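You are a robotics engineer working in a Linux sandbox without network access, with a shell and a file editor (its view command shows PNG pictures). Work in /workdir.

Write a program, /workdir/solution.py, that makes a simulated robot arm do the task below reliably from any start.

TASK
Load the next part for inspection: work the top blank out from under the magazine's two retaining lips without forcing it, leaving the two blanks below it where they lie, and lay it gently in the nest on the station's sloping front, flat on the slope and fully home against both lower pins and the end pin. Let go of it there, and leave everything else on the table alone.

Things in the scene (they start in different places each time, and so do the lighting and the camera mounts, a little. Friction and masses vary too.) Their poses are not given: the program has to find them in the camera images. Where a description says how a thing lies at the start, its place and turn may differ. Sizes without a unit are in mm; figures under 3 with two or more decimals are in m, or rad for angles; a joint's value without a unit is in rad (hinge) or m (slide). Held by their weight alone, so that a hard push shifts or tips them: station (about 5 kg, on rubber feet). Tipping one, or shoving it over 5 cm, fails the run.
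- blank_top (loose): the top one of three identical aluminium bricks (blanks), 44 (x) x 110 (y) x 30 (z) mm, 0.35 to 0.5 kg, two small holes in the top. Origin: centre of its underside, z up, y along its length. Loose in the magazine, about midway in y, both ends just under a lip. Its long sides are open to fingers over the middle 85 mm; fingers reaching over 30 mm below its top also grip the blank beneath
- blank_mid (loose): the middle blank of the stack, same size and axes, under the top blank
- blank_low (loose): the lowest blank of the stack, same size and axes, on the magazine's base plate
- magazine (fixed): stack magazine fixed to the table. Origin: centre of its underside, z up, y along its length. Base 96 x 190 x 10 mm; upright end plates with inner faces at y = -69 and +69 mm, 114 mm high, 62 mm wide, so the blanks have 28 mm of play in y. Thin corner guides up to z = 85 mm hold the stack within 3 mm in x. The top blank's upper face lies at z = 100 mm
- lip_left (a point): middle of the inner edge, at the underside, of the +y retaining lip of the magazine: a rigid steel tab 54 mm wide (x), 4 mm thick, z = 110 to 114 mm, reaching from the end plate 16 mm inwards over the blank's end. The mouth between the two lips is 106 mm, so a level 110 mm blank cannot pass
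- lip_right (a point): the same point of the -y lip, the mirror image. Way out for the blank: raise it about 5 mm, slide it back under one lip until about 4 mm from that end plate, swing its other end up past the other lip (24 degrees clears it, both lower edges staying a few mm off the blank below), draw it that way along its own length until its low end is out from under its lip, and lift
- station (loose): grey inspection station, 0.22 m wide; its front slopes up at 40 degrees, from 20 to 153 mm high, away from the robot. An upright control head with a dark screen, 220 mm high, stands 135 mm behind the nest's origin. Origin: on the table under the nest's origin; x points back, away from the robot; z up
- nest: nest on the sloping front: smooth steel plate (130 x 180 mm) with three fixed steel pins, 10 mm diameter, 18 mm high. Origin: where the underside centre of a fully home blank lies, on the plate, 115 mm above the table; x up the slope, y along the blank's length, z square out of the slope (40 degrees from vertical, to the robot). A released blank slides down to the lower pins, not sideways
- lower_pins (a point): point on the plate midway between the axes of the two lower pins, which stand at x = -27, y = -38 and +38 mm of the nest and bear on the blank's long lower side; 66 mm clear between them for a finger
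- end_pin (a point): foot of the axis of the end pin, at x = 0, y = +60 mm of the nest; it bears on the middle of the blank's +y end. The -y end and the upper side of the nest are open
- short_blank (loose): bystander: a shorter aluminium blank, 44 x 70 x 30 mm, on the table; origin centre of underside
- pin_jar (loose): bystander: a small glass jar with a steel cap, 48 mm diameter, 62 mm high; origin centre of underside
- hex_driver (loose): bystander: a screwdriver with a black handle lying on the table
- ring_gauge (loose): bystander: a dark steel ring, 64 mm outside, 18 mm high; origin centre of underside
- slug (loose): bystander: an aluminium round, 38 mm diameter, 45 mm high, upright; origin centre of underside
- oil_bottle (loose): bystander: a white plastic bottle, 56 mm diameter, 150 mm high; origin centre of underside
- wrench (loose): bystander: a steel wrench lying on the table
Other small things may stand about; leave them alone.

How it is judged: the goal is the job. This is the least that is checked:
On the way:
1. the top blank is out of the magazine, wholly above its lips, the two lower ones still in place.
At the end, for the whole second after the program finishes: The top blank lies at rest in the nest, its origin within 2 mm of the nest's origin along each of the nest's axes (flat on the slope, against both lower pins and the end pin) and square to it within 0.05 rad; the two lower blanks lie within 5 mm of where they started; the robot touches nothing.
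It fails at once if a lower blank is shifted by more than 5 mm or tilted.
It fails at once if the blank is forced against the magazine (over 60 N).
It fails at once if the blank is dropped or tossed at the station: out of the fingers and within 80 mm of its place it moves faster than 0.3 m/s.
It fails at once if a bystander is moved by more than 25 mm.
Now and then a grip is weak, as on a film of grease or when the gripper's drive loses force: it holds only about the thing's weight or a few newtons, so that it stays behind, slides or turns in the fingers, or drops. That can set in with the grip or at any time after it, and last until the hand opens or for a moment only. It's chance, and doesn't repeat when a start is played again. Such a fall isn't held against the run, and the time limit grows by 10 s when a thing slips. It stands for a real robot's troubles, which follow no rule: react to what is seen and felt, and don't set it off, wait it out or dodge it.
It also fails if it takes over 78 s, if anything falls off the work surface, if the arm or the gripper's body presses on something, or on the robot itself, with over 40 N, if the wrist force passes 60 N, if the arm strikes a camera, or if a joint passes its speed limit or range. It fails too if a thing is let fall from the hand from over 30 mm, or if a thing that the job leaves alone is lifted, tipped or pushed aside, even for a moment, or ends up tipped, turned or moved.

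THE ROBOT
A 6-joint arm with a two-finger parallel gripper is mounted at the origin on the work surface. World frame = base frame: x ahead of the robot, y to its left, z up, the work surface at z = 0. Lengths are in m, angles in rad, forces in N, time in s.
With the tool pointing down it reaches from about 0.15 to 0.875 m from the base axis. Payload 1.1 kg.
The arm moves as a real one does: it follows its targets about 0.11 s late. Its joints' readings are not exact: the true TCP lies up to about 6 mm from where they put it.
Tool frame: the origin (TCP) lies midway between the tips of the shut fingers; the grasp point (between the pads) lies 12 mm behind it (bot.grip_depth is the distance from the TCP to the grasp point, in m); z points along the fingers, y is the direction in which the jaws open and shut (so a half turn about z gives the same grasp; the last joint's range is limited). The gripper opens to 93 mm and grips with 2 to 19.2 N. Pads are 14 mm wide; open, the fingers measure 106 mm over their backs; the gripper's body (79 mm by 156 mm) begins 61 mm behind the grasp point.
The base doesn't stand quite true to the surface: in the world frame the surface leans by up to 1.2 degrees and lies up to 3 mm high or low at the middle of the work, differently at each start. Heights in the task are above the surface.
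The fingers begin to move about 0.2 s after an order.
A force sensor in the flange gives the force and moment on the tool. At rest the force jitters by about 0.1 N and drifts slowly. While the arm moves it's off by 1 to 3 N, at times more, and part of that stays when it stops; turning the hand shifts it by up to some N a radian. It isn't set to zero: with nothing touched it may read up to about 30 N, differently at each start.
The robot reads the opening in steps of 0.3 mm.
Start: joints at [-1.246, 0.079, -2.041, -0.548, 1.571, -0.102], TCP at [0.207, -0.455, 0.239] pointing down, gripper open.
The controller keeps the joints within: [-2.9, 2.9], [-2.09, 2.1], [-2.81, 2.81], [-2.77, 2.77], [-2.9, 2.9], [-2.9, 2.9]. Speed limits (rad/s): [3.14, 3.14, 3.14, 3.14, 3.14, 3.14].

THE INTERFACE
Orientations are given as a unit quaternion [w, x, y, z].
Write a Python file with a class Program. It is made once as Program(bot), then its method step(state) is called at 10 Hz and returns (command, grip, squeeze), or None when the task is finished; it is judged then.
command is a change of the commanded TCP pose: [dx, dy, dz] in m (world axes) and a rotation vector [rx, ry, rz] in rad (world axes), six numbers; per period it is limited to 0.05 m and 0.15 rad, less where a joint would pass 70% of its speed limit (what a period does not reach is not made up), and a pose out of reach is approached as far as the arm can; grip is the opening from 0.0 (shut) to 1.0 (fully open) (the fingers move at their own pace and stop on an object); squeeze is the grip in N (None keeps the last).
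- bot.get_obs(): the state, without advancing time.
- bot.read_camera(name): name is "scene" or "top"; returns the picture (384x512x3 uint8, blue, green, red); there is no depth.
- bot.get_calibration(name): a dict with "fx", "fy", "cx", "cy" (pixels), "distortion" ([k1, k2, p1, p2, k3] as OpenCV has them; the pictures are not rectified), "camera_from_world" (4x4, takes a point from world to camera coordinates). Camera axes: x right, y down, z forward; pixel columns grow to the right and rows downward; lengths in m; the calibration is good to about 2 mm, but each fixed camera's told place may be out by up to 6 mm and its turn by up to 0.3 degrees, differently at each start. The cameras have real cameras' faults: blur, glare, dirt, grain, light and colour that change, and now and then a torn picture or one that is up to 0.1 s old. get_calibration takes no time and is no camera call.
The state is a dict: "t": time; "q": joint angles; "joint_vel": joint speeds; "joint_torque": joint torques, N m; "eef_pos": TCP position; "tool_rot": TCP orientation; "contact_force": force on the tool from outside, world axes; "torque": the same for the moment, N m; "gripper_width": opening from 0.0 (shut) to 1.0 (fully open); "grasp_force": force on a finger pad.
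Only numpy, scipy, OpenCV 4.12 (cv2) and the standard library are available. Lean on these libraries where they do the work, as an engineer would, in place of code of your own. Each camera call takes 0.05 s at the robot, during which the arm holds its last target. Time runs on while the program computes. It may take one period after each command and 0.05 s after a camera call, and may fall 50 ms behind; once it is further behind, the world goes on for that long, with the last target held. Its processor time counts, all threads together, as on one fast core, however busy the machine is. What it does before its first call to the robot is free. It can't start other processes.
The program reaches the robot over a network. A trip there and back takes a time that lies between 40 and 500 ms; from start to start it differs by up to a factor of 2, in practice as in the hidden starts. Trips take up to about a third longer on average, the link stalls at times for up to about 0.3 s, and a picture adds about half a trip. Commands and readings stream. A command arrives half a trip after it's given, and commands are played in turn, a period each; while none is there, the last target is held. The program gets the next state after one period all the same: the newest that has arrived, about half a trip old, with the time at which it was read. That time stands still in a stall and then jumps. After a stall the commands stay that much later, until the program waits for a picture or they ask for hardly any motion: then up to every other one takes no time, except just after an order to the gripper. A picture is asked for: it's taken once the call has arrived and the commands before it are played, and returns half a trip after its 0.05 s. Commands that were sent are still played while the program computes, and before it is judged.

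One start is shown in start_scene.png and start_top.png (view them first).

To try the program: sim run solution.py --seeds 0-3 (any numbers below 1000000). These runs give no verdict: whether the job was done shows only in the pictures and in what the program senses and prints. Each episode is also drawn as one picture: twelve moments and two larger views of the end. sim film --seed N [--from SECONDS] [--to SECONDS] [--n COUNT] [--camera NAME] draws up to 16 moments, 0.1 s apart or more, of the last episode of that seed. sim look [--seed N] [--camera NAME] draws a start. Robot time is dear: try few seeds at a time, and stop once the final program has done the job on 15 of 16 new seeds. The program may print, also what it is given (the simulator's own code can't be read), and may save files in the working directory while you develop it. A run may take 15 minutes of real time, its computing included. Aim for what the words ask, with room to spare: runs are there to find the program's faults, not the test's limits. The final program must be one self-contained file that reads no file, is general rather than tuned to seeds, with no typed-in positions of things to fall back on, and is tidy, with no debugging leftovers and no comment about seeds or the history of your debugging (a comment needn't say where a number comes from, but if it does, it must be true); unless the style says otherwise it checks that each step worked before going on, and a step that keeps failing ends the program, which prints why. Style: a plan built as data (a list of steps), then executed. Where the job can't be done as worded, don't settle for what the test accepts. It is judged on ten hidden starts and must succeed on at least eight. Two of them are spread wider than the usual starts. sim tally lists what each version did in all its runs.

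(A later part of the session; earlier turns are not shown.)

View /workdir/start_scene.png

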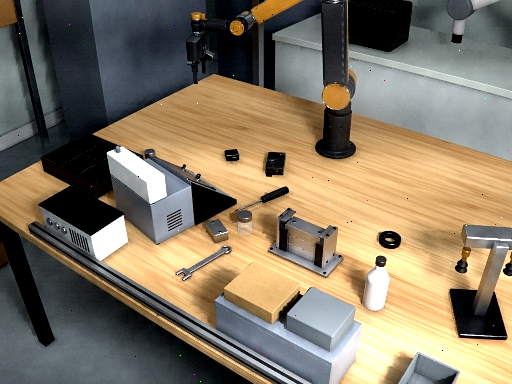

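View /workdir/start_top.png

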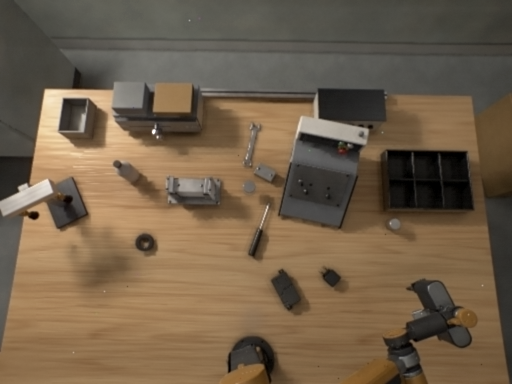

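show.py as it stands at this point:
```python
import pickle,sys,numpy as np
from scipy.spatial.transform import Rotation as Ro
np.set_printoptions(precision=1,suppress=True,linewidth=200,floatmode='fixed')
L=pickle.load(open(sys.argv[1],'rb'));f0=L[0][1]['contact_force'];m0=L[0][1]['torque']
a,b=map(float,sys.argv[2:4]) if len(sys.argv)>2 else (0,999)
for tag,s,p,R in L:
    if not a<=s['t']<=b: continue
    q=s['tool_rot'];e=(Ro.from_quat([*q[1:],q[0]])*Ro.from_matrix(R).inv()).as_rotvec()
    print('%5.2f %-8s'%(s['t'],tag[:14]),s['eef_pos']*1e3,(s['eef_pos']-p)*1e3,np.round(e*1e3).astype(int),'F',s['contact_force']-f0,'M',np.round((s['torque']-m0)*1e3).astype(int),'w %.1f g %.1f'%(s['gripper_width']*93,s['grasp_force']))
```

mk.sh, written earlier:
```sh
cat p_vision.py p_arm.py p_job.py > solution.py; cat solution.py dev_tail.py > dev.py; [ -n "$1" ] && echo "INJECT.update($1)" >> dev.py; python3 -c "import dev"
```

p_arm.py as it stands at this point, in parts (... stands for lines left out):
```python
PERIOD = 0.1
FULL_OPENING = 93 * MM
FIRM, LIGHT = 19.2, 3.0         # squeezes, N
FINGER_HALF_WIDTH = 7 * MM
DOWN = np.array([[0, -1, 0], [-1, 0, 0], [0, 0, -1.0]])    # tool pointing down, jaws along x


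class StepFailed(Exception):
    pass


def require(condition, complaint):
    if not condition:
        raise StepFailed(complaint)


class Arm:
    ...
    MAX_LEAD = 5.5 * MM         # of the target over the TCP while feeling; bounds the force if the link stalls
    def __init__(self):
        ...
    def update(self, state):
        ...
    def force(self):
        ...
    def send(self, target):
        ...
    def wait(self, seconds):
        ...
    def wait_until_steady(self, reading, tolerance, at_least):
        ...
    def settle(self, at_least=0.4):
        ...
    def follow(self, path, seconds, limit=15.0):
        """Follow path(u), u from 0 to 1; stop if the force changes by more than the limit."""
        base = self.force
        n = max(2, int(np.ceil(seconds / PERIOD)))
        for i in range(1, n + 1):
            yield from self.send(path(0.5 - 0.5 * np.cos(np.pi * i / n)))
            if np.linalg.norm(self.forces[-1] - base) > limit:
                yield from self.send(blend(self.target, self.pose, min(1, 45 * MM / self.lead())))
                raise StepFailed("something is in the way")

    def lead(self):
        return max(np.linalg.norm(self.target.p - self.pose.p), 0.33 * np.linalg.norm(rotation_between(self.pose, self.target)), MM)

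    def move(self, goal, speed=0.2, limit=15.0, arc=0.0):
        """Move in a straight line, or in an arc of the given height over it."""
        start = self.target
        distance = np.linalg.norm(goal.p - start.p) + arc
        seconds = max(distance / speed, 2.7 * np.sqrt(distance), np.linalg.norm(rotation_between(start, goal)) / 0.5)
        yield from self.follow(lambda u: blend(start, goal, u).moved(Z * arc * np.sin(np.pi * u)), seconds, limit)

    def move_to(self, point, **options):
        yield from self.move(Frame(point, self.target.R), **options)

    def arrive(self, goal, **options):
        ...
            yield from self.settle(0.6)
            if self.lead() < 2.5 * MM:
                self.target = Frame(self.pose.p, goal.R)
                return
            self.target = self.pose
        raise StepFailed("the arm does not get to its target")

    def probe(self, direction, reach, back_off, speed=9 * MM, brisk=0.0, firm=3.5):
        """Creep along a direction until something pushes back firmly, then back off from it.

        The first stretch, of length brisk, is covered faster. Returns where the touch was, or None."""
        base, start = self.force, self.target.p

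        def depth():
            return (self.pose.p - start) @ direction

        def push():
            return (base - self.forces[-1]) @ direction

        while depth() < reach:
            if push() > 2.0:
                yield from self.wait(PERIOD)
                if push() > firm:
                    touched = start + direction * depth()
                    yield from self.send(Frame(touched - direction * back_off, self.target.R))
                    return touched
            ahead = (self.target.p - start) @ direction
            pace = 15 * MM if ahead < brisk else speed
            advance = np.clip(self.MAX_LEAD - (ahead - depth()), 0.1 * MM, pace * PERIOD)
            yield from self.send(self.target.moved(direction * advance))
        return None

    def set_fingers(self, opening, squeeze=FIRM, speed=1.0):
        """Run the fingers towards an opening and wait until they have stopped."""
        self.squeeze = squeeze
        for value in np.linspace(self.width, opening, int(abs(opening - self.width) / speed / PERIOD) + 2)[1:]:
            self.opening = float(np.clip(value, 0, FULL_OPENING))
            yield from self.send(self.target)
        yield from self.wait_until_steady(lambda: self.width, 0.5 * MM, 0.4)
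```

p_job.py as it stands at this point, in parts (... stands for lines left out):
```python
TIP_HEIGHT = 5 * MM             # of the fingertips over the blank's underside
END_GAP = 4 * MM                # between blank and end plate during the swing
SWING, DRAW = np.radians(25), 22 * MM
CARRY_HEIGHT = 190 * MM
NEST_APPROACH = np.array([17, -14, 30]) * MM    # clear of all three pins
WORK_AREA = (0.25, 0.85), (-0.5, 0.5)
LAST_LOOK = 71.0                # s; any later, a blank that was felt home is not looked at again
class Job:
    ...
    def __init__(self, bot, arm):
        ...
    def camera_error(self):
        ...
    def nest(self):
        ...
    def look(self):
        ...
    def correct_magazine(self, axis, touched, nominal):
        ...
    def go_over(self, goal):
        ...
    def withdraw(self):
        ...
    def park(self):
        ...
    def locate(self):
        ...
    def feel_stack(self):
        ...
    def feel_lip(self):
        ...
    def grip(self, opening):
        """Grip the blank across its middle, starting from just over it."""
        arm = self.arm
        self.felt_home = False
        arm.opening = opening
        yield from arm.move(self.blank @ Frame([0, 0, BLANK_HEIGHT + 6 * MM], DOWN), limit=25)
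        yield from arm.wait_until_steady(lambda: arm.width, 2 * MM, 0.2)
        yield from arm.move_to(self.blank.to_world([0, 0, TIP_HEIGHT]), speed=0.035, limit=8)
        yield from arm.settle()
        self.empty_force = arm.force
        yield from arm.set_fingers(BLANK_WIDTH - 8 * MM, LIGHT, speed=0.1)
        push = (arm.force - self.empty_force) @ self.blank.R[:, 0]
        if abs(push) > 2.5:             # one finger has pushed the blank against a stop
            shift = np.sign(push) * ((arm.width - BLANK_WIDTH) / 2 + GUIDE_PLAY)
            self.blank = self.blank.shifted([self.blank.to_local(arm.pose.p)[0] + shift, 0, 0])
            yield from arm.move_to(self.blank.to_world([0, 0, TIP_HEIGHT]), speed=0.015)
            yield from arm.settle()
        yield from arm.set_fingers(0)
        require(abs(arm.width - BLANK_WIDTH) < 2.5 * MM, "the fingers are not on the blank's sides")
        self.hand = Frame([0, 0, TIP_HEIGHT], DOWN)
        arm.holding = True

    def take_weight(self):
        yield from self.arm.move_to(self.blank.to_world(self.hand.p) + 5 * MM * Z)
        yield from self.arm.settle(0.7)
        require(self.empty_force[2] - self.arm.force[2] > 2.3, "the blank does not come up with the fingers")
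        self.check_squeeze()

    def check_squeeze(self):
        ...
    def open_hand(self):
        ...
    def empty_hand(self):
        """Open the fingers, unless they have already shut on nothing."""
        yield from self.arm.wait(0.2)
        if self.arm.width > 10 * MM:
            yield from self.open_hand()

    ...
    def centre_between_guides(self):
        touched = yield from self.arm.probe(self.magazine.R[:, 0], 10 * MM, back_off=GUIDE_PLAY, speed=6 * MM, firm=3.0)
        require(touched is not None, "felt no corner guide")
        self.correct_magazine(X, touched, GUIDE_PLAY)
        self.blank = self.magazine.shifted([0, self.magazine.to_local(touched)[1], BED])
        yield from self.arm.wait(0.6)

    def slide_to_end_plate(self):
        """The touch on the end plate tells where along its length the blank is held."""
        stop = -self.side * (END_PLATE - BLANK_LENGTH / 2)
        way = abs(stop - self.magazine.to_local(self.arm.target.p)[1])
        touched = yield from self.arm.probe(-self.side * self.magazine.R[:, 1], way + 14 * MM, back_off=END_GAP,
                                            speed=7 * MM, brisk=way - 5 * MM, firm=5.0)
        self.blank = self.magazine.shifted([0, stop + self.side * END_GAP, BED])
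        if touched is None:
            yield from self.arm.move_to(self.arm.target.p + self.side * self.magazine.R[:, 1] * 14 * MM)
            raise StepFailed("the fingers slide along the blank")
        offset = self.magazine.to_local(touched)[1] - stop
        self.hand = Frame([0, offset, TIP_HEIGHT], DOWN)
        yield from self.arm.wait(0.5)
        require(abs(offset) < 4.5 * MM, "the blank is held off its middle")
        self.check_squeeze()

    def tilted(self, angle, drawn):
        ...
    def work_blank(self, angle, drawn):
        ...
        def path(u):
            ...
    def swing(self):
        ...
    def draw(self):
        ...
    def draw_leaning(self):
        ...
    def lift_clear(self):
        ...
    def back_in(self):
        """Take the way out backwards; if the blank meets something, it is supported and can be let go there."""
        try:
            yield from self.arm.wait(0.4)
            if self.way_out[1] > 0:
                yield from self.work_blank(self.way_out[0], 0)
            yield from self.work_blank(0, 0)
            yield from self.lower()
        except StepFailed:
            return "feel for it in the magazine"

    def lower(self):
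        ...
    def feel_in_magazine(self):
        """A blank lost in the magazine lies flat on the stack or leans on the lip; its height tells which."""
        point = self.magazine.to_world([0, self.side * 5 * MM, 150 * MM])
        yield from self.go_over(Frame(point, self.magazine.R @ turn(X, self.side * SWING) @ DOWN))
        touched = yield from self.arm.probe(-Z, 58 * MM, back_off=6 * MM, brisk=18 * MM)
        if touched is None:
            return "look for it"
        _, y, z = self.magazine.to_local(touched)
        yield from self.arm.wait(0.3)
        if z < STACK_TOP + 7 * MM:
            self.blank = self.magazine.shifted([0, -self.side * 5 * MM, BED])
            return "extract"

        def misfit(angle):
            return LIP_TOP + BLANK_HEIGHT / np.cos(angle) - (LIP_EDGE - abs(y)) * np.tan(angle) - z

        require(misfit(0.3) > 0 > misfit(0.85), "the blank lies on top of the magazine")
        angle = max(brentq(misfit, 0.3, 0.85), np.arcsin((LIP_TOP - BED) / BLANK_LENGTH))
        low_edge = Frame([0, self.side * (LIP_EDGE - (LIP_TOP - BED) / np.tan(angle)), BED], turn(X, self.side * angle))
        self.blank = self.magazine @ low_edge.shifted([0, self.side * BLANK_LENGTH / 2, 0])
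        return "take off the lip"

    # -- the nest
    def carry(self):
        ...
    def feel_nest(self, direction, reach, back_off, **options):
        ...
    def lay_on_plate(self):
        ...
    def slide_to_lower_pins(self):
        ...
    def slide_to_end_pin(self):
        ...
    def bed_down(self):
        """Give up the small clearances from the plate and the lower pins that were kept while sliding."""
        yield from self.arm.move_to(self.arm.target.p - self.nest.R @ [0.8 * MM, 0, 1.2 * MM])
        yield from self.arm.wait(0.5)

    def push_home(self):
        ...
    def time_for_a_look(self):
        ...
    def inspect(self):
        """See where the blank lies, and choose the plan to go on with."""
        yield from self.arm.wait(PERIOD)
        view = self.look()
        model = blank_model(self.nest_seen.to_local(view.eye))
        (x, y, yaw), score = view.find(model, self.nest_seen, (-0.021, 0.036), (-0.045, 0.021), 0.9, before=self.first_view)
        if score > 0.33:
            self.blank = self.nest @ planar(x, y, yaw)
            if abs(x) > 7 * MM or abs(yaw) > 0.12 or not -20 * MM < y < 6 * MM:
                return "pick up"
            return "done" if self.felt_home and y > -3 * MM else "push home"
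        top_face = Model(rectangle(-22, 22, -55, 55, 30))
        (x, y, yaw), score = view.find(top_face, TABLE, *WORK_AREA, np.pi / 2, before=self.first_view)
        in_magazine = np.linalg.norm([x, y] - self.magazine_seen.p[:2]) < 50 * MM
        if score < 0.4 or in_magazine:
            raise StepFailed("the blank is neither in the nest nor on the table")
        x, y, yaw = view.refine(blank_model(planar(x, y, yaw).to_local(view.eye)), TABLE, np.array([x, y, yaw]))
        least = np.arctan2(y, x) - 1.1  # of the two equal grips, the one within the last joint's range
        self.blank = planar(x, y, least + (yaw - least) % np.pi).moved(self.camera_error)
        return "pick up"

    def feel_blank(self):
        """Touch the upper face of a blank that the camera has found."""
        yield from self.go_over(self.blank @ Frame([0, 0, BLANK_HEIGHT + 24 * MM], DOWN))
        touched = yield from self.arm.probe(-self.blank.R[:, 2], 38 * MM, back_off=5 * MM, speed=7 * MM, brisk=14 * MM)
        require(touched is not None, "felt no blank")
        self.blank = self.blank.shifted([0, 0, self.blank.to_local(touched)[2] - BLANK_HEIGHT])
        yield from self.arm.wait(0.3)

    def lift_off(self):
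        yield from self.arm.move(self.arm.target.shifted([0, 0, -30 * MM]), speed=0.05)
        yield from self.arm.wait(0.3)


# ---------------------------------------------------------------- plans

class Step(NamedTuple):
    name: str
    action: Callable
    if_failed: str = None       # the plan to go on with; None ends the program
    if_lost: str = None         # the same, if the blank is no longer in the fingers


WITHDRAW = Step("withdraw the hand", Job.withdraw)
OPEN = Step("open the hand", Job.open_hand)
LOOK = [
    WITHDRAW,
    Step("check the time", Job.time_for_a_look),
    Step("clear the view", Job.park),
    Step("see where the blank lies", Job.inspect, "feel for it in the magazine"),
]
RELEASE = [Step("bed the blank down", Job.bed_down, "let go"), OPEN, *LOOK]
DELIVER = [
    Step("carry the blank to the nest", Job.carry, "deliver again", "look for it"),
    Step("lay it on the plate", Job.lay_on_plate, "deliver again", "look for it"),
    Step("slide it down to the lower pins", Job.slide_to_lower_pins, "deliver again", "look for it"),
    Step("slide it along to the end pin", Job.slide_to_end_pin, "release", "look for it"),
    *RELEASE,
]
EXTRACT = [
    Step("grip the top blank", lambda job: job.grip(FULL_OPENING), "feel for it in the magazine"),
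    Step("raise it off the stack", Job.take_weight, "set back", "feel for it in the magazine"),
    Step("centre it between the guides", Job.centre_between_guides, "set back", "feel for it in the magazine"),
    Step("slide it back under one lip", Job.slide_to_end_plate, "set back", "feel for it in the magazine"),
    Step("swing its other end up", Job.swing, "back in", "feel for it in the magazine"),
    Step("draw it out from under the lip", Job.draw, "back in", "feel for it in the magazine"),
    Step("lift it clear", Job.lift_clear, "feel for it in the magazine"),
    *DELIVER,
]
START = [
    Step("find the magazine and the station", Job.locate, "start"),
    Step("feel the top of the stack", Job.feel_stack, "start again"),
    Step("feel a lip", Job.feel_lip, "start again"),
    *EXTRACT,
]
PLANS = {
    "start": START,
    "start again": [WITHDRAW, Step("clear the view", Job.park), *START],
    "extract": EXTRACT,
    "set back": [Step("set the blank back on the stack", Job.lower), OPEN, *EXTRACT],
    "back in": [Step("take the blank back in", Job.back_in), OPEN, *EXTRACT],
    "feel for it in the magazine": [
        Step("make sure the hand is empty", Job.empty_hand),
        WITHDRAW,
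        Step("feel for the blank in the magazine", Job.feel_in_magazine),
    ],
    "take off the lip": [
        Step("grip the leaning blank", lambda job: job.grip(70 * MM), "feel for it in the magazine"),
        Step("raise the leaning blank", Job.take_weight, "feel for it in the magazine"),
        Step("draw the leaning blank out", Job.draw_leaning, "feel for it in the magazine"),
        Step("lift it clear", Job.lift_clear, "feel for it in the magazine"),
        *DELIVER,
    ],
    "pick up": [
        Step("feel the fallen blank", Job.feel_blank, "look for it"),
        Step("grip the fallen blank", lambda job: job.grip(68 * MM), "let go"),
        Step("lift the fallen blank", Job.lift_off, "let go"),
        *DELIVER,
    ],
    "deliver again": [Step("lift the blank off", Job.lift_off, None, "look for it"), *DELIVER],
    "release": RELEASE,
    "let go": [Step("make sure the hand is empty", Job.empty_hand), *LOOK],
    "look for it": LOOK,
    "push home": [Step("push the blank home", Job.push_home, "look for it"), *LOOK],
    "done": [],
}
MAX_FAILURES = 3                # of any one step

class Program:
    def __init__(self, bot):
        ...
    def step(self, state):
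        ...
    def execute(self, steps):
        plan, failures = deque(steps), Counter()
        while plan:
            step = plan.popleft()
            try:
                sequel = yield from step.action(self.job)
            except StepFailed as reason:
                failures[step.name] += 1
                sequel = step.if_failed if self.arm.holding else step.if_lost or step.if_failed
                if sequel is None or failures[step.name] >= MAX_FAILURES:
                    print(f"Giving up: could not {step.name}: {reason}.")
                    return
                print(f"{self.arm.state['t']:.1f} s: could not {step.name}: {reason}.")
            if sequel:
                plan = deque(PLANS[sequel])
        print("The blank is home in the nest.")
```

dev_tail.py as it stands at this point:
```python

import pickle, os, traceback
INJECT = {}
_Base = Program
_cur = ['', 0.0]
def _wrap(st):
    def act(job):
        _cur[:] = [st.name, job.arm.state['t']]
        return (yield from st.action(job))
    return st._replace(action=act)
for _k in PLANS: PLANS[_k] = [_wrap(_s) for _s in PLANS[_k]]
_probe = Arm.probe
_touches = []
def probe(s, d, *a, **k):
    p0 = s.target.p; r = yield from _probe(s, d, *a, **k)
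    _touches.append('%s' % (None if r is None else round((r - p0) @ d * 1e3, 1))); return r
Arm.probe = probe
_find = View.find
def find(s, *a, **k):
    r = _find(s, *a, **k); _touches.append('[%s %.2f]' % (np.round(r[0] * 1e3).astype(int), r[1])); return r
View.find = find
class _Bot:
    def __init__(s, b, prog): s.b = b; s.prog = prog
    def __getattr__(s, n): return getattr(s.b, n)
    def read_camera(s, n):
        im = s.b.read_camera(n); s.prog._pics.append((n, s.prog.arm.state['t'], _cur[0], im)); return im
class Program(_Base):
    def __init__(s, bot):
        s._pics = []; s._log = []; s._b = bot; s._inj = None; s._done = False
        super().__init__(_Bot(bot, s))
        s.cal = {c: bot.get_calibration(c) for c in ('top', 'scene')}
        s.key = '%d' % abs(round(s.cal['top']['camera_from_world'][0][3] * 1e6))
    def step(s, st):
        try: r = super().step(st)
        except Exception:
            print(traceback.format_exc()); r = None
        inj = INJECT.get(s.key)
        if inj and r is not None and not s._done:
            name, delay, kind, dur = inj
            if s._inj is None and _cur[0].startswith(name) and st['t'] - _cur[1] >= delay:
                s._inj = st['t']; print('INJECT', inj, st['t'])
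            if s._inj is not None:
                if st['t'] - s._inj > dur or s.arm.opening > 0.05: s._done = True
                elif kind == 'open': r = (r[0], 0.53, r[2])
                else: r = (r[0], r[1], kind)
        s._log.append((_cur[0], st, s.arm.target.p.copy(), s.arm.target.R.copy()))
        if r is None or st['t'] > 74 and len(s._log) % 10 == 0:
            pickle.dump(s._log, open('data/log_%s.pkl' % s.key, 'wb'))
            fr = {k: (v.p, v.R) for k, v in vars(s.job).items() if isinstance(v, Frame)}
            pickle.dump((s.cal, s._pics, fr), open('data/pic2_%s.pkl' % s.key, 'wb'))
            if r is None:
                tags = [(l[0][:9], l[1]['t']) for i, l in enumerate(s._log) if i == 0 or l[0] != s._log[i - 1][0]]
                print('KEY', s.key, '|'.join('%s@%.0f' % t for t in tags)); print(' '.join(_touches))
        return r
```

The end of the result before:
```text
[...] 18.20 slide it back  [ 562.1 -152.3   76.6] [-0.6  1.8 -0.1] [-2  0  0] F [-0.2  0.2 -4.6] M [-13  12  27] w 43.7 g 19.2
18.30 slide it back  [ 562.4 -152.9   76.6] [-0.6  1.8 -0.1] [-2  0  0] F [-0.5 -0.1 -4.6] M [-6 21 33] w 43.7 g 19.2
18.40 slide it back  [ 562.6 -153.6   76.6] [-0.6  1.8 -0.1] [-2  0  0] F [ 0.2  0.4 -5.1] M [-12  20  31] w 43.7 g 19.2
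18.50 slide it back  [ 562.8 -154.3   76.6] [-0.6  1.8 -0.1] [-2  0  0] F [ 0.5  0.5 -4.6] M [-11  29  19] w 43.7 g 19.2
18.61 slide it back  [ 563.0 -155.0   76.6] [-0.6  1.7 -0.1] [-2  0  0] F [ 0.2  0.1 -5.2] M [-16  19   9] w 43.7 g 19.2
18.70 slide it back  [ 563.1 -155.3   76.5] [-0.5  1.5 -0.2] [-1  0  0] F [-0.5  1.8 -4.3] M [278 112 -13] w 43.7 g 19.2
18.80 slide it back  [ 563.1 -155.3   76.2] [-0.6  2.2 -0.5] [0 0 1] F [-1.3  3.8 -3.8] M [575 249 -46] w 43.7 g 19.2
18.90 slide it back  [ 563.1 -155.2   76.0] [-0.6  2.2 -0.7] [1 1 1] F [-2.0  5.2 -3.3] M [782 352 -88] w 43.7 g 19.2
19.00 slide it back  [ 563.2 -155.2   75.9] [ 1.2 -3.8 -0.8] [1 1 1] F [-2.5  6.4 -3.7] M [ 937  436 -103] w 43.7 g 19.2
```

```bash
cd /workdir; python3 - <<'E'
def sub(s,a,b):
    assert s.count(a)==1,(a,s.count(a)); return s.replace(a,b)
s=open('p_arm.py').read()
s=sub(s,'''def require(''','''class BeyondHelp(StepFailed):
    """A failure that no further try can mend."""


def require(''')
s=sub(s,'''    def lead(self):
        return max(np.linalg.norm(self.target.p - self.pose.p), 0.33 * np.linalg.norm(rotation_between(self.pose, self.target)), MM)
''','''    def lead(self):
        """How far the target is from the TCP; a turn counts as the travel of a point 0.33 m from its axis."""
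        angle = np.linalg.norm(rotation_between(self.pose, self.target))
        return max(np.linalg.norm(self.target.p - self.pose.p), 0.33 * angle, MM)

    def stop(self, reason):
        yield from self.send(blend(self.target, self.pose, min(1, 45 * MM / self.lead())))
        raise StepFailed(reason)
''')
s=sub(s,'''                yield from self.send(blend(self.target, self.pose, min(1, 45 * MM / self.lead())))
                raise StepFailed("something is in the way")''','''                yield from self.stop("something is in the way")''')
a=s.index("    def probe(");b=s.index("    def set_fingers")
s=s[:a]+'''    def probe(self, direction, reach, back_off, speed=9 * MM, brisk=0.0, firm=3.5, base=None, give=np.inf):
        """Creep along a direction until something pushes back firmly, then back off from it.

        The first stretch, of length brisk, is covered faster. Force is counted from base, or from the
        present reading. The TCP may advance against resistance by give at most.
        Returns where the touch was, or None if there was none within reach."""
        base, start = self.force if base is None else base, self.target.p

        def depth():
            return (self.pose.p - start) @ direction

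        def push():
            return (base - self.forces[-1]) @ direction

        free_depth = 0.0
        while depth() < reach:
            if push() > 2.0:
                yield from self.wait(PERIOD)
                if push() > firm:
                    touched = start + direction * depth()
                    yield from self.send(Frame(touched - direction * back_off, self.target.R))
                    return touched
            if push() < 2.5:
                free_depth = depth()
            elif depth() - free_depth > give:
                yield from self.stop("the fingers slide on the blank")
            if np.linalg.norm(self.forces[-1] - base) > 25:
                yield from self.stop("something is in the way")
            ahead = (self.target.p - start) @ direction
            pace = 15 * MM if ahead < brisk else speed
            advance = np.clip(self.MAX_LEAD - (ahead - depth()), 0.1 * MM, pace * PERIOD)
            yield from self.send(self.target.moved(direction * advance))
        return None

'''+s[b:]
open('p_arm.py','w').write(s)

s=open('p_job.py').read()
s=sub(s,'''        yield from arm.move(self.blank @ Frame([0, 0, BLANK_HEIGHT + 6 * MM], DOWN), limit=25)
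''','''        height = np.clip(self.blank.to_local(arm.target.p)[2], TIP_HEIGHT, BLANK_HEIGHT + 6 * MM)
        yield from arm.move(self.blank @ Frame([0, 0, height], DOWN), limit=25)
''')
s=sub(s,'starting from just over it."""','starting from just over it or with the fingers open around it."""')
s=sub(s,'''        """Open the fingers, unless they have already shut on nothing."""
        yield from self.arm.wait(0.2)
        if self.arm.width > 10 * MM:
''','''        """Lower a held blank until it is supported and let go; fingers that have shut on nothing stay shut."""
        held, self.arm.holding = self.arm.holding, False
        yield from self.arm.wait(0.4)
        if held:
            yield from self.arm.probe(-Z, 40 * MM, back_off=0, firm=2.5)
        if self.arm.width > 10 * MM:
''')
s=sub(s,'''        touched = yield from self.arm.probe(self.magazine.R[:, 0], 10 * MM, back_off=GUIDE_PLAY, speed=6 * MM, firm=3.0)
''','''        touched = yield from self.arm.probe(self.magazine.R[:, 0], 10 * MM, back_off=GUIDE_PLAY,
                                            speed=6 * MM, firm=4.0, base=self.empty_force)
''')
s=sub(s,'''        touched = yield from self.arm.probe(-self.side * self.magazine.R[:, 1], way + 14 * MM, back_off=END_GAP,
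                                            speed=7 * MM, brisk=way - 5 * MM, firm=5.0)
        self.blank = self.magazine.shifted([0, stop + self.side * END_GAP, BED])
        if touched is None:
            yield from self.arm.move_to(self.arm.target.p + self.side * self.magazine.R[:, 1] * 14 * MM)
            raise StepFailed("the fingers slide along the blank")
''','''        self.blank = self.magazine.shifted([0, stop, BED])
        touched = yield from self.arm.probe(-self.side * self.magazine.R[:, 1], way + 14 * MM, back_off=END_GAP,
                                            speed=7 * MM, brisk=way - 5 * MM, firm=5.5, give=2 * MM)
        require(touched is not None, "felt no end plate")
        self.blank = self.blank.shifted([0, self.side * END_GAP, 0])
''')
s=sub(s,'''self.side * 5 * MM, 150 * MM])''','''self.side * 5 * MM, 138 * MM])''')
s=sub(s,'''probe(-Z, 58 * MM, back_off=6 * MM, brisk=18 * MM)
        if touched is None:
            return "look for it"
''','''probe(-Z, 44 * MM, back_off=6 * MM, brisk=33 * MM)
        require(touched is not None, "it is not there")
''')
s=sub(s,"[0, -self.side * 5 * MM, BED])","[0, -self.side * 10 * MM, BED])")
s=sub(s,'''        require(misfit(0.3) > 0 > misfit(0.85), "the blank lies on top of the magazine")
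''','''        if not misfit(0.3) > 0 > misfit(0.85):
            raise BeyondHelp("it lies askew on top of the magazine")
''')
s=sub(s,'''        if score > 0.33:
''','''        if self.felt_home:
            require(score > 0.22, "it was felt home but is not to be seen there")
        if self.felt_home or score > 0.33:
''')
s=sub(s,'''abs(x) > 7 * MM or abs(yaw) > 0.12 or not -20 * MM < y < 6 * MM''','''abs(x) > 8 * MM or abs(yaw) > 0.14 or not -20 * MM < y < 7 * MM''')
s=sub(s,"y > -3 * MM else","y > -3.5 * MM else")
s=sub(s,'''            raise StepFailed("the blank is neither in the nest nor on the table")''','''            return "feel for it in the magazine"''')
s=sub(s,'''        self.blank = self.blank.shifted([0, 0, self.blank.to_local(touched)[2] - BLANK_HEIGHT])
        yield from self.arm.wait(0.3)
''','''        self.blank = self.blank.shifted([0, 0, self.blank.to_local(touched)[2] - BLANK_HEIGHT])
        yield from self.arm.wait(0.3)
''')
s=sub(s,'''        yield from arm.set_fingers(0)
''','''        yield from arm.set_fingers(0)
        if abs(arm.width - BLANK_HEIGHT) < 2 * MM:
            yield from self.open_hand()
            raise BeyondHelp("it lies on its side and cannot be turned upright")
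''')
s=sub(s,'''Job.inspect, "feel for it in the magazine")''','''Job.inspect, "look for it")''')
s=sub(s,'''Job.feel_in_magazine),''','''Job.feel_in_magazine, "look for it"),''')
s=sub(s,'''        Step("make sure the hand is empty", Job.empty_hand),
        WITHDRAW,''','''        EMPTY,
        WITHDRAW,''')
s=sub(s,'''[Step("make sure the hand is empty", Job.empty_hand), *LOOK]''','[EMPTY, *LOOK]')
s=sub(s,'''LOOK = [
    WITHDRAW,
    Step("check the time", Job.time_for_a_look),
    Step("clear the view", Job.park),''','''EMPTY = Step("empty the hand", Job.empty_hand)
PARK = Step("clear the view", Job.park)
LOOK = [
    WITHDRAW,
    Step("check the time", Job.time_for_a_look),
    PARK,''')
s=sub(s,'''[WITHDRAW, Step("clear the view", Job.park), *START]''','[WITHDRAW, PARK, *START]')
s=sub(s,"if sequel is None or failures","if sequel is None or isinstance(reason, BeyondHelp) or failures")
s=sub(s,'''Job.bed_down, "let go")''','''Job.bed_down, "let go", "look for it")''')
s=sub(s,'''        yield from self.arm.move_to(self.arm.target.p - self.nest.R @ [0.8 * MM, 0, 1.2 * MM])
''','''        yield from self.arm.move_to(self.arm.target.p - self.nest.R @ [0.8 * MM, 0, 1.0 * MM])
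''')
open('p_job.py','w').write(s)
E
sh mk.sh "{'15623':('lift it clear',0.15,'open',0.5),'38364':('carry',1.45,'open',0.6),'7538':('slide it down',0.3,'open',0.6),'15141':('slide it along',0.0,2.0,99)}"; sim run dev.py --seeds 11-14
```

```text
seed 11: ran (73.28 s, 0.91 s of it while the program computed)
  peaks (forces smoothed over 0.04 s; joint_speed as a share of its limit): {'wrist_N': 14.6, 'joint_speed': 0.45}
  printed:
    INJECT ('lift it clear', 0.15, 'open', 0.5) 27.0333
    28.0 s: could not carry the blank to the nest: the blank has left the fingers.
    The blank is home in the nest.
    KEY 15623 find the @0|feel the @0|feel a li@9|grip the @12|raise it @17|centre it@18|slide it @20|swing its@22|draw it o@25|lift it c@27|carry the@28|withdraw @28|check the@29|clear the@29|see where@31|empty the@31|withdraw @33|feel for @33|grip the @40|raise it @44|centre it@45|slide it @47|swing its@48|draw it o@51|lift it c@53|carry the@54|lay it on@59|slide it @63|slide it @66|bed the b@69|open the @69|withdraw @70|check the@71
    [[ 573  183 -286] 0.40] [[ 554 -195 -137] 0.66] 24.5 20.6 3.4 12.4 [[ -18  -25 -193] 0.05] [[ 593  198 -277] 0.22] 35.5 2.9 1.0 27.5 16.1 14.4
seed 12: ran (66.35 s, 1.13 s of it while the program computed)
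  peaks (forces smoothed over 0.04 s; joint_speed as a share of its limit): {'wrist_N': 11.36, 'joint_speed': 0.4}
  printed:
    INJECT ('carry', 1.45, 'open', 0.6) 27.5333
    28.6 s: could not carry the blank to the nest: the blank has left the fingers.
    The blank is home in the nest.
    KEY 38364 find the @0|feel the @0|feel a li@9|grip the @12|raise it @16|centre it@17|slide it @18|swing its@21|draw it o@24|lift it c@25|carry the@26|withdraw @29|check the@29|clear the@30|see where@32|feel the @32|grip the @39|lift the @43|carry the@44|lay it on@49|slide it @53|slide it @55|bed the b@59|open the @60|withdraw @61|check the@62|clear the@62|see where@64
    [[ 604  270 -210] 0.62] [[ 564 -267  107] 0.61] 21.8 14.1 0.9 15.1 [[  29  -11 -860] 0.03] [[ 525   62 -888] 0.82] 22.4 27.0 13.0 17.6 [[-3  0 -8] 0.54]
seed 13: ran (48.58 s, 0.75 s of it while the program computed)
  peaks (forces smoothed over 0.04 s; joint_speed as a share of its limit): {'wrist_N': 18.57, 'joint_speed': 0.45}
  printed:
    INJECT ('slide it down', 0.3, 'open', 0.6) 36.5
    The blank is home in the nest.
    KEY 7538 find the @0|feel the @0|feel a li@7|grip the @10|raise it @15|centre it@16|slide it @18|swing its@21|draw it o@24|lift it c@25|carry the@26|lay it on@32|slide it @36|slide it @39|bed the b@41|open the @42|withdraw @43|check the@44|clear the@45|see where@47
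    [[ 476 -280  172] 0.54] [[617 226  51] 0.73] 21.2 19.2 2.8 15.7 31.4 16.5 7.6 [[-3 -2 53] 0.61]
seed 14: ran (73.39 s, 0.75 s of it while the program computed)
  peaks (forces smoothed over 0.04 s; joint_speed as a share of its limit): {'wrist_N': 14.55, 'joint_speed': 0.54}
  printed:
    19.6 s: could not slide it back under one lip: the fingers slide on the blank.
    INJECT ('slide it along', 0.0, 2.0, 99) 46.1917
    51.4 s: could not slide it along to the end pin: felt nothing.
    The blank is home in the nest.
    KEY 15141 find the @0|feel the @0|feel a li@7|grip the @11|raise it @15|centre it@16|slide it @17|set the b@20|open the @20|grip the @21|raise it @24|centre it@25|slide it @27|swing its@28|draw it o@31|lift it c@32|carry the@33|lay it on@38|slide it @43|slide it @46|bed the b@51|open the @52|withdraw @53|check the@54|clear the@55|see where@57|push the @57|withdraw @68|check the@69|clear the@69|see where@71
    [[ 561 -137  294] 0.61] [[558 218 -38] 0.73] 20.2 23.2 -0.3 0.6 2.7 0.3 35.5 15.7 None [[ 4 -1  5] 0.53] 46.5 11.3 [[ 4 -1  4] 0.52]
seed 11 drawn, picture: /workdir/pics/film_40_11.png
seed 12 drawn, picture: /workdir/pics/film_40_12.png
seed 13 drawn, picture: /workdir/pics/film_40_13.png
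seed 14 drawn, picture: /workdir/pics/film_40_14.png
4 run
```

```bash
cd /workdir; python3 show.py data/log_15141.pkl 17 21 | cut -c1-150;python3 show.py data/log_15141.pkl 61 69 | cut -c1-150 | awk 'NR%2'
```

View /workdir/pics/film_40_12.png

```text
17.09 slide it back  [ 559.8 -141.3   77.5] [0.5 1.5 0.8] [-2 -3  0] F [ 1.0  0.9 -0.9] M [ 71 -28  12] w 43.7 g 19.2
17.19 slide it back  [ 559.7 -141.4   77.5] [-0.1  2.9  0.7] [-2 -3  0] F [ 0.7  1.1 -0.3] M [ 72 -35  16] w 43.7 g 19.2
17.29 slide it back  [ 559.6 -141.8   77.5] [-0.6  3.9  0.7] [-2 -3  0] F [-0.0  2.0  0.3] M [140  46  14] w 43.7 g 19.2
17.39 slide it back  [ 559.3 -143.0   77.4] [-1.3  4.2  0.7] [-2 -2  0] F [ 0.7  1.7 -0.0] M [120  46  16] w 43.7 g 19.2
17.49 slide it back  [ 559.5 -144.6   77.4] [-1.5  4.0  0.7] [-3 -2  0] F [-0.7  1.2  0.5] M [122 167  11] w 43.7 g 19.2
17.59 slide it back  [ 560.2 -146.2   77.4] [-1.3  3.8  0.7] [-3 -2  0] F [-1.0  1.9  0.8] M [135 184  12] w 43.7 g 19.2
17.70 slide it back  [ 561.0 -147.8   77.4] [-0.5  2.2  0.6] [-3 -2  0] F [-1.2  2.0  1.6] M [167 199  24] w 43.7 g 19.2
17.79 slide it back  [ 561.5 -149.1   77.3] [-0.2  1.6  0.6] [-3 -2  0] F [-1.3  2.1  1.5] M [196 208  20] w 43.7 g 19.2
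17.90 slide it back  [ 561.9 -150.1   77.3] [0.2 0.6 0.6] [-3 -2  0] F [-1.6  2.2  2.5] M [202 218  35] w 43.7 g 19.2
17.99 slide it back  [ 562.0 -150.4   77.3] [0.1 1.0 0.6] [-3 -2  0] F [-1.4  2.2  3.2] M [241 224  21] w 43.7 g 19.2
18.09 slide it back  [ 562.2 -150.7   77.2] [0.0 1.4 0.5] [-3 -2  0] F [-0.4  1.8  3.1] M [255 143   4] w 43.7 g 19.2
18.19 slide it back  [ 562.2 -150.9   77.1] [-0.1  1.8  0.4] [-2 -2  0] F [-0.6  1.7  2.9] M [260 104   9] w 43.7 g 19.2
18.29 slide it back  [ 562.3 -151.5   76.9] [-0.3  1.9  0.2] [-2 -1  0] F [-0.4  1.7  3.3] M [266 104  20] w 43.7 g 19.2
18.39 slide it back  [ 562.3 -152.2   76.8] [-0.4  1.8  0.1] [-2 -1  0] F [-0.2  2.0  2.8] M [249 116  25] w 43.7 g 19.2
18.49 slide it back  [ 562.4 -152.9   76.7] [-0.5  1.8 -0.1] [-2 -1  0] F [-0.1  2.2  3.1] M [256 141  11] w 43.7 g 19.2
18.59 slide it back  [ 562.5 -153.6   76.6] [-0.6  1.8 -0.1] [-2  0  0] F [-0.3  2.1  2.6] M [249 152  22] w 43.7 g 19.2
18.69 slide it back  [ 562.7 -154.3   76.6] [-0.6  1.8 -0.1] [-2  0  0] F [-0.4  1.6  3.2] M [236 156   1] w 43.7 g 19.2
18.79 slide it back  [ 562.9 -155.0   76.6] [-0.6  1.8 -0.1] [-2  0  0] F [-0.3  2.1  3.5] M [255 147  22] w 43.7 g 19.2
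18.89 slide it back  [ 563.1 -155.6   76.6] [-0.6  1.8 -0.1] [-2  0  0] F [-0.3  1.7  3.2] M [258 158   8] w 43.7 g 19.2
18.99 slide it back  [ 563.3 -156.3   76.6] [-0.4  1.2 -0.1] [-2  0  0] F [-0.4  2.4  3.2] M [330 108  26] w 43.7 g 19.2
19.09 slide it back  [ 563.4 -156.7   76.4] [-0.5  1.4 -0.3] [-2  0  0] F [-0.2  3.2  2.4] M [436  69  33] w 43.7 g 19.2
19.20 slide it back  [ 563.5 -157.0   76.3] [-0.4  1.1 -0.5] [-1  0  0] F [-0.1  3.1  2.1] M [475  74  16] w 43.7 g 19.2
19.30 slide it back  [ 563.6 -157.2   76.2] [-0.6  1.6 -0.5] [-1  0  1] F [0.5 3.6 1.6] M [540  32  35] w 43.7 g 19.2
19.40 slide it back  [ 563.7 -157.5   76.1] [-0.5  1.3 -0.6] [-1  0  1] F [0.4 4.3 1.5] M [588  -8  23] w 43.7 g 19.2
19.50 slide it back  [ 563.8 -157.8   76.1] [0.0 0.0 0.0] [0 0 0] F [0.7 4.9 0.8] M [664 -45  45] w 43.7 g 19.2
19.59 set the blank  [ 563.8 -158.1   76.1] [ 0.1 -0.4  0.7] [0 0 0] F [0.8 4.8 0.2] M [654 -49  43] w 43.7 g 19.2
19.69 set the blank  [ 563.8 -158.2   76.1] [ 0.1 -0.4  1.4] [0 0 0] F [0.8 5.0 0.1] M [672 -66  42] w 43.7 g 19.2
19.79 set the blank  [ 564.0 -158.6   76.0] [ 0.2 -0.8  2.0] [-2 -1  0] F [-0.9  4.2  1.3] M [587 148  37] w 43.7 g 19.2
19.90 set the blank  [ 564.2 -159.2   75.9] [ 0.4 -1.4  1.8] [-5 -1 -1] F [-1.7  2.7  3.1] M [290 359  28] w 43.7 g 19.2
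20.00 set the blank  [ 564.3 -159.5   75.5] [ 0.5 -1.8  0.0] [-6 -2 -1] F [-1.8  0.6  3.3] M [-37 372  15] w 43.7 g 19.2
20.10 open the hand [ 564.3 -159.6   75.0] [ 0.5 -1.8 -0.4] [-6 -2 -1] F [-1.4 -0.2  3.5] M [-142  226   32] w 43.7 g 19.2
20.20 open the hand [ 564.3 -159.5   75.0] [ 0.5 -1.8 -0.5] [-6 -2 -1] F [-0.3 -1.2  3.2] M [-358   67   49] w 43.7 g 19.2
20.30 open the hand [ 564.1 -159.1   74.8] [ 0.3 -1.3 -0.7] [-4 -1 -1] F [ 0.3 -0.8  2.9] M [-260  -80   29] w 43.7 g 19.2
20.40 open the hand [ 563.1 -158.2   74.1] [-0.6 -0.5 -1.4] [-1  2 -1] F [-0.4  0.6 -0.3] M [ 5 14 35] w 45.7 g 0.0
20.50 open the hand [ 562.4 -157.6   73.4] [-1.3  0.2 -2.0] [ 0  4 -1] F [-0.3  0.4 -0.2] M [ 3  5 34] w 48.8 g 0.0
20.59 open the hand [ 562.5 -157.4   73.7] [-1.2  0.3 -1.8] [0 3 0] F [ 0.2  0.3 -0.2] M [ 1  4 37] w 51.9 g 0.0
20.69 open the hand [ 562.7 -157.4   74.1] [-1.1  0.4 -1.4] [-1  3  0] F [ 0.4  0.5 -0.2] M [-10  15  32] w 55.3 g 0.0
20.79 open the hand [ 562.8 -157.4   74.4] [-0.9  0.4 -1.1] [-1  2  0] F [-0.6  0.7 -0.6] M [-20  13  53] w 58.7 g 0.0
20.90 open the hand [ 562.9 -157.4   74.6] [-0.8  0.4 -0.9] [-1  1  0] F [-0.0  0.6 -0.1] M [-8 12 34] w 62.4 g 0.0
20.99 open the hand [ 563.2 -157.5   74.8] [-0.6  0.3 -0.6] [-1  1  0] F [ 0.1  0.9 -0.2] M [-14   8  27] w 63.8 g 0.0
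61.03 push the blank [530.2 137.7 138.5] [-2.6  0.0  2.7] [-2  0 -1] F [ 0.6  0.3 -0.2] M [-30 383  19] w 0.6 g 0.0
61.23 push the blank [532.2 137.7 136.3] [-2.6  0.0  2.7] [-2  0 -1] F [1.2 0.5 0.1] M [-26 396  11] w 0.6 g 0.0
61.43 push the blank [534.1 137.6 134.0] [-2.6  0.0  2.7] [-2  0 -1] F [-0.3  0.4  0.2] M [-43 373  32] w 0.6 g 0.0
61.63 push the blank [536.0 137.5 131.7] [-2.6  0.0  2.7] [-2  0 -1] F [ 1.0 -0.1  0.2] M [-26 383   8] w 0.6 g 0.0
61.84 push the blank [538.0 137.5 129.3] [-2.6  0.0  2.6] [-2  0 -1] F [-0.2  0.1  0.4] M [-34 373  27] w 0.6 g 0.0
62.04 push the blank [540.0 137.4 127.0] [-2.6  0.0  2.6] [-2  0 -1] F [0.1 0.2 0.4] M [-40 377  15] w 0.6 g 0.0
62.23 push the blank [541.8 137.3 124.8] [-2.6  0.0  2.7] [-2  0 -1] F [ 0.5 -0.1 -0.1] M [-22 389  10] w 0.6 g 0.0
62.43 push the blank [543.7 137.2 122.5] [-2.6  0.0  2.7] [-2  0 -1] F [0.6 0.1 0.0] M [-33 382  23] w 0.6 g 0.0
62.64 push the blank [545.7 137.2 120.1] [-2.0  0.0  2.0] [-2  0 -1] F [ 0.4  0.3 -0.3] M [-31 382  25] w 0.6 g 0.0
62.84 push the blank [547.4 137.1 118.0] [-1.3 -0.0  1.0] [-2  0 -1] F [ 1.0 -0.1  0.4] M [-29 394  18] w 0.6 g 0.0
63.03 push the blank [548.3 137.1 117.0] [-1.2 -0.0  1.1] [-2  0 -1] F [ 0.7 -0.4 -0.3] M [-32 393  15] w 0.6 g 0.0
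63.24 push the blank [549.3 137.0 115.9] [-1.2 -0.0  1.1] [-2  0 -1] F [ 0.2  0.3 -0.9] M [-24 392  16] w 0.6 g 0.0
63.43 push the blank [550.1 137.0 114.9] [-1.2 -0.0  1.1] [-2  0 -1] F [ 0.7  0.3 -0.8] M [-49 392  30] w 0.6 g 0.0
63.63 push the blank [551.0 137.0 113.8] [-1.2 -0.0  1.1] [-2  0 -1] F [-0.2  0.1 -0.5] M [-25 381  32] w 0.6 g 0.0
63.84 push the blank [552.0 136.9 112.7] [-1.2 -0.0  1.0] [-2  0 -1] F [ 0.4  0.0 -0.1] M [-30 381  22] w 0.6 g 0.0
64.03 push the blank [552.8 136.9 111.6] [-1.2 -0.0  1.1] [-2  0 -1] F [-0.1  0.2 -0.1] M [-36 364  13] w 0.6 g 0.0
64.23 push the blank [553.7 136.9 110.6] [-1.2 -0.0  1.1] [-2  0 -1] F [ 0.6 -0.3  0.0] M [-28 389  13] w 0.6 g 0.0
64.44 push the blank [554.7 136.8 109.4] [-1.2 -0.0  1.0] [-2  0 -1] F [ 1.0 -0.2  0.2] M [-26 393   6] w 0.6 g 0.0
64.63 push the blank [555.5 136.8 108.4] [-1.2 -0.0  1.1] [-2  0 -1] F [ 0.2 -0.1  0.2] M [-20 382   4] w 0.6 g 0.0
64.83 push the blank [555.9 136.8 108.1] [ 5.6 -0.3 -7.0] [-2 -2 -1] F [-9.8 -1.0  7.3] M [-218  940 -159] w 0.6 g 6.1
65.04 push the blank [554.3 136.5 109.2] [ 4.0 -0.6 -6.0] [-2  2 -2] F [ 0.2 -0.1 -0.6] M [-38 390  16] w 0.6 g 0.0
65.24 push the blank [550.9 136.4 114.7] [ 0.7 -0.6 -0.4] [-1 -1 -2] F [ 0.9  0.4 -0.5] M [-49 374  21] w 0.6 g 0.0
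65.43 push the blank [550.4 136.7 114.4] [ 0.2 -0.3 -0.8] [-2  1 -2] F [ 0.5  0.3 -0.6] M [-33 386  10] w 0.6 g 0.0
65.64 push the blank [550.3 136.9 114.7] [-0.0 -1.9 -0.4] [-2  0 -1] F [ 0.5  0.0 -0.7] M [-27 389   7] w 0.6 g 0.0
65.84 push the blank [549.8 138.1 114.5] [-0.5 -2.5 -0.7] [-2  1 -1] F [ 0.8 -0.0  0.3] M [-29 385   9] w 0.6 g 0.0
66.02 push the blank [549.8 139.7 114.4] [-0.7 -2.7 -0.7] [-2  1 -1] F [ 0.6 -0.1 -0.3] M [-38 389  32] w 0.6 g 0.0
66.23 push the blank [550.2 141.6 114.8] [-0.3 -2.7 -0.3] [-2  0 -1] F [-0.1 -0.6  0.1] M [-24 376  19] w 0.6 g 0.0
66.43 push the blank [550.4 143.3 115.0] [-0.1 -2.8 -0.1] [-2  0 -1] F [ 0.4  0.0 -0.5] M [-26 383  23] w 0.6 g 0.0
66.63 push the blank [550.6 145.1 115.2] [-0.1 -2.8  0.0] [-2  0 -1] F [ 0.2 -0.5 -0.8] M [-30 381   6] w 0.6 g 0.0
66.83 push the blank [550.7 146.9 115.3] [-0.0 -2.8  0.2] [-1 -1 -1] F [ 0.6 -0.1 -0.1] M [-30 379  22] w 0.6 g 0.0
67.03 push the blank [550.8 148.2 115.4] [ 0.0 -2.4  0.2] [-3 -1 -3] F [-0.5 -1.9  0.9] M [-285  432 -188] w 0.6 g 1.0
67.23 push the blank [550.8 148.3 115.4] [ 0.0 -3.1  0.2] [-5 -2 -6] F [-3.4 -6.5  2.9] M [-842  532 -664] w 0.6 g 3.2
67.43 push the blank [550.8 148.4 115.4] [0.4 6.0 0.3] [-7 -2 -8] F [-4.7 -7.8  3.7] M [-1097   591  -846] w 0.6 g 4.1
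67.64 push the blank [551.1 145.1 115.2] [0.6 2.8 0.0] [-1  0  0] F [ 0.6 -0.4  0.1] M [-57 390   2] w 0.6 g 0.0
67.84 push the blank [550.6 143.2 114.9] [ 0.2  0.9 -0.2] [-1  0  0] F [ 0.3  0.3 -0.5] M [-34 386   5] w 0.6 g 0.0
68.03 withdraw the h [550.4 142.8 114.8] [ 0.0  0.4 -0.3] [-1  0 -1] F [ 0.0  0.2 -0.4] M [-48 375  24] w 0.6 g 0.0
68.24 withdraw the h [550.4 142.4 114.8] [ 7.0 -0.2 -8.8] [-1  0 -1] F [ 0.3 -0.1 -0.5] M [-30 378  11] w 0.6 g 0.0
68.43 withdraw the h [547.8 141.7 115.8] [ 21.4  -1.6 -28.0] [-2  3 -2] F [ 1.2 -0.4 -0.8] M [-32 401  -3] w 0.6 g 0.0
68.64 withdraw the h [535.0 142.1 132.5] [ 25.6  -1.9 -31.6] [-2  2 -3] F [-0.1 -1.3 -0.2] M [-32 387  10] w 0.6 g 0.0
68.84 withdraw the h [517.3 143.0 154.5] [ 15.0  -1.2 -18.0] [-2  0 -2] F [0.8 0.6 0.0] M [-47 375  12] w 0.6 g 0.0
```

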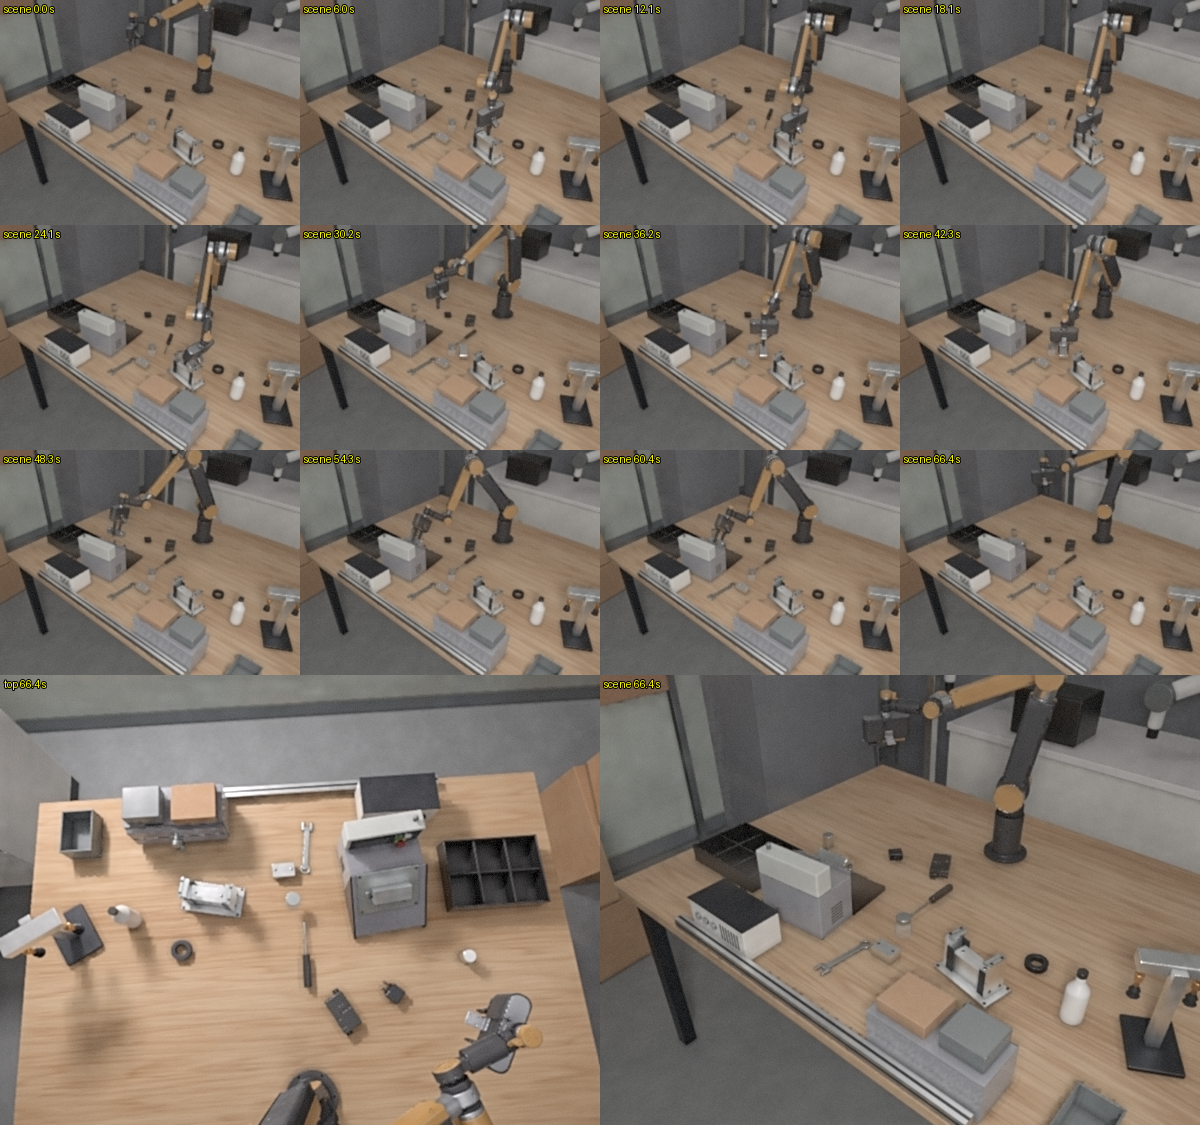

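```bash
cd /workdir; python3 - <<'E'
def sub(s,a,b):
    assert s.count(a)==1,(a,s.count(a)); return s.replace(a,b)
s=open('p_arm.py').read()
s=sub(s,"base=None, give=np.inf):","base=None, give=np.inf, watch=None):")
s=sub(s,"""by give at most.
""","""by give at most. While there is
        no resistance, watch is called each period.
""")
s=sub(s,"""                free_depth = depth()
""","""                free_depth = depth()
                if watch:
                    watch()
""")
open('p_arm.py','w').write(s)
s=open('p_job.py').read()
s=sub(s,"""        require(self.empty_force[2] - self.arm.force[2] > 2.3, "the blank does not come up with the fingers")
        self.check_squeeze()
""","""        self.check_load(least=2.3)

    def check_load(self, least=1.2):
        require(self.empty_force[2] - self.arm.force[2] > least, "the fingers do not carry the blank")
        self.check_squeeze()
""")
s=sub(s,"give=2 * MM)","give=2 * MM,\n                                            watch=self.check_load)")
s=sub(s,"""        require(abs(offset) < 4.5 * MM, "the blank is held off its middle")
        self.check_squeeze()
""","""        require(abs(offset) < 4.5 * MM, "the blank is held off its middle")
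        yield from self.arm.settle(PERIOD)
        self.check_load()
""")
s=sub(s,"""        self.blank = self.magazine.shifted([0, stop, BED])
        touched = yield from self.arm.probe(-self.side * self.magazine.R[:, 1], way + 14 * MM, back_off=END_GAP,
                                            speed=7 * MM, brisk=way - 5 * MM, firm=5.5, give=2 * MM,
                                            watch=self.check_load)
        require(touched is not None, "felt no end plate")
        self.blank = self.blank.shifted([0, self.side * END_GAP, 0])
""","""        try:
            touched = yield from self.arm.probe(-self.side * self.magazine.R[:, 1], way + 14 * MM, back_off=END_GAP,
                                                speed=7 * MM, brisk=way - 5 * MM, firm=5.5, give=2 * MM,
                                                watch=self.check_load)
        finally:
            y = self.magazine.to_local(self.arm.pose.p)[1]
            self.blank = self.magazine.shifted([0, np.clip(y, -abs(stop), abs(stop)), BED])
        require(touched is not None, "felt no end plate")
        self.blank = self.magazine.shifted([0, stop + self.side * END_GAP, BED])
""")
s=sub(s,"""        yield from self.arm.wait(0.5)
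        require(abs(offset)""","""        yield from self.arm.wait(0.4)
        require(abs(offset)""")
open('p_job.py','w').write(s)
s=open('dev_tail.py').read()
s=sub(s,"        return (yield from st.action(job))","""        f = FORCE.get(job.bot.prog.key)
        if f and st.name.startswith(f[0]) and not hasattr(job, '_forced'):
            job._forced = True; print('FORCED', f)
            if f[1] is None: raise StepFailed('forced')
            yield from st.action(job); return f[1]
        return (yield from st.action(job))""")
s=sub(s,"INJECT = {}","INJECT = {}; FORCE = {}")
open('dev_tail.py','w').write(s)
E
sh mk.sh; echo "FORCE.update({'15623':('lift it clear',None),'38364':('lift it clear',None),'15141':('see where','pick up')})" >> dev.py; sim run dev.py --seeds 11,12,14
```

```text
seed 11: ran (63.51 s, 0.68 s of it while the program computed)
  peaks (forces smoothed over 0.04 s; joint_speed as a share of its limit): {'wrist_N': 12.01, 'joint_speed': 0.51}
  printed:
    FORCED ('lift it clear', None)
    27.1 s: could not lift it clear: forced.
    The blank is home in the nest.
    KEY 15623 find the @0|feel the @0|feel a li@9|grip the @12|raise it @17|centre it@18|slide it @20|swing its@23|draw it o@26|empty the@27|withdraw @30|feel for @31|grip the @35|raise the@38|draw the @39|lift it c@41|carry the@42|lay it on@47|slide it @51|slide it @53|bed the b@56|open the @57|withdraw @58|check the@59|clear the@60|see where@61
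    [[ 573  183 -286] 0.40] [[ 554 -195 -137] 0.66] 24.5 20.6 3.4 12.9 10.6 13.0 28.3 16.5 12.3 [[-4  2 -2] 0.43]
seed 12: stopped at 78.00 s: out of time (78.0 s, 0.78 s of it while the program computed)
  peaks (forces smoothed over 0.04 s; joint_speed as a share of its limit): {'wrist_N': 11.41, 'joint_speed': 0.38}
  printed:
    FORCED ('lift it clear', None)
    25.3 s: could not lift it clear: forced.
    43.8 s: could not slide it back under one lip: the blank is held off its middle.
    The blank is home in the nest.
    KEY 38364 find the @0|feel the @0|feel a li@9|grip the @12|raise it @16|centre it@17|slide it @18|swing its@21|draw it o@24|empty the@25|withdraw @28|feel for @29|grip the @34|raise it @39|centre it@40|slide it @41|set the b@44|open the @45|grip the @46|raise it @49|centre it@50|slide it @52|swing its@54|draw it o@57|lift it c@58|carry the@59|lay it on@65|slide it @69|slide it @71|bed the b@75|open the @75|withdraw @76|check the@77
    [[ 604  270 -210] 0.62] [[ 564 -267  107] 0.61] 21.8 14.1 0.8 15.1 9.1 35.3 2.5 11.1 None 3.3 3.6 26.6 13.4 17.2
seed 14: ran (74.24 s, 0.74 s of it while the program computed)
  peaks (forces smoothed over 0.04 s; joint_speed as a share of its limit): {'wrist_N': 13.56, 'joint_speed': 0.48}
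  printed:
    FORCED ('see where', 'pick up')
    The blank is home in the nest.
    KEY 15141 find the @0|feel the @0|feel a li@7|grip the @11|raise it @15|centre it@16|slide it @17|swing its@20|draw it o@23|lift it c@24|carry the@25|lay it on@30|slide it @35|slide it @38|bed the b@40|open the @41|withdraw @42|check the@43|clear the@44|see where@46|feel the @46|grip the @53|lift the @57|carry the@58|lay it on@59|slide it @64|slide it @67|bed the b@70|open the @70|withdraw @71|check the@72
    [[ 561 -137  294] 0.61] [[558 218 -38] 0.73] 20.2 23.2 -0.3 14.4 35.5 15.6 11.0 [[ 4 -1  7] 0.54] 29.0 35.3 15.6 13.4
seed 11 drawn, picture: /workdir/pics/film_43_11.png
seed 12 drawn, picture: /workdir/pics/film_43_12.png
seed 14 drawn, picture: /workdir/pics/film_43_14.png
3 run
```

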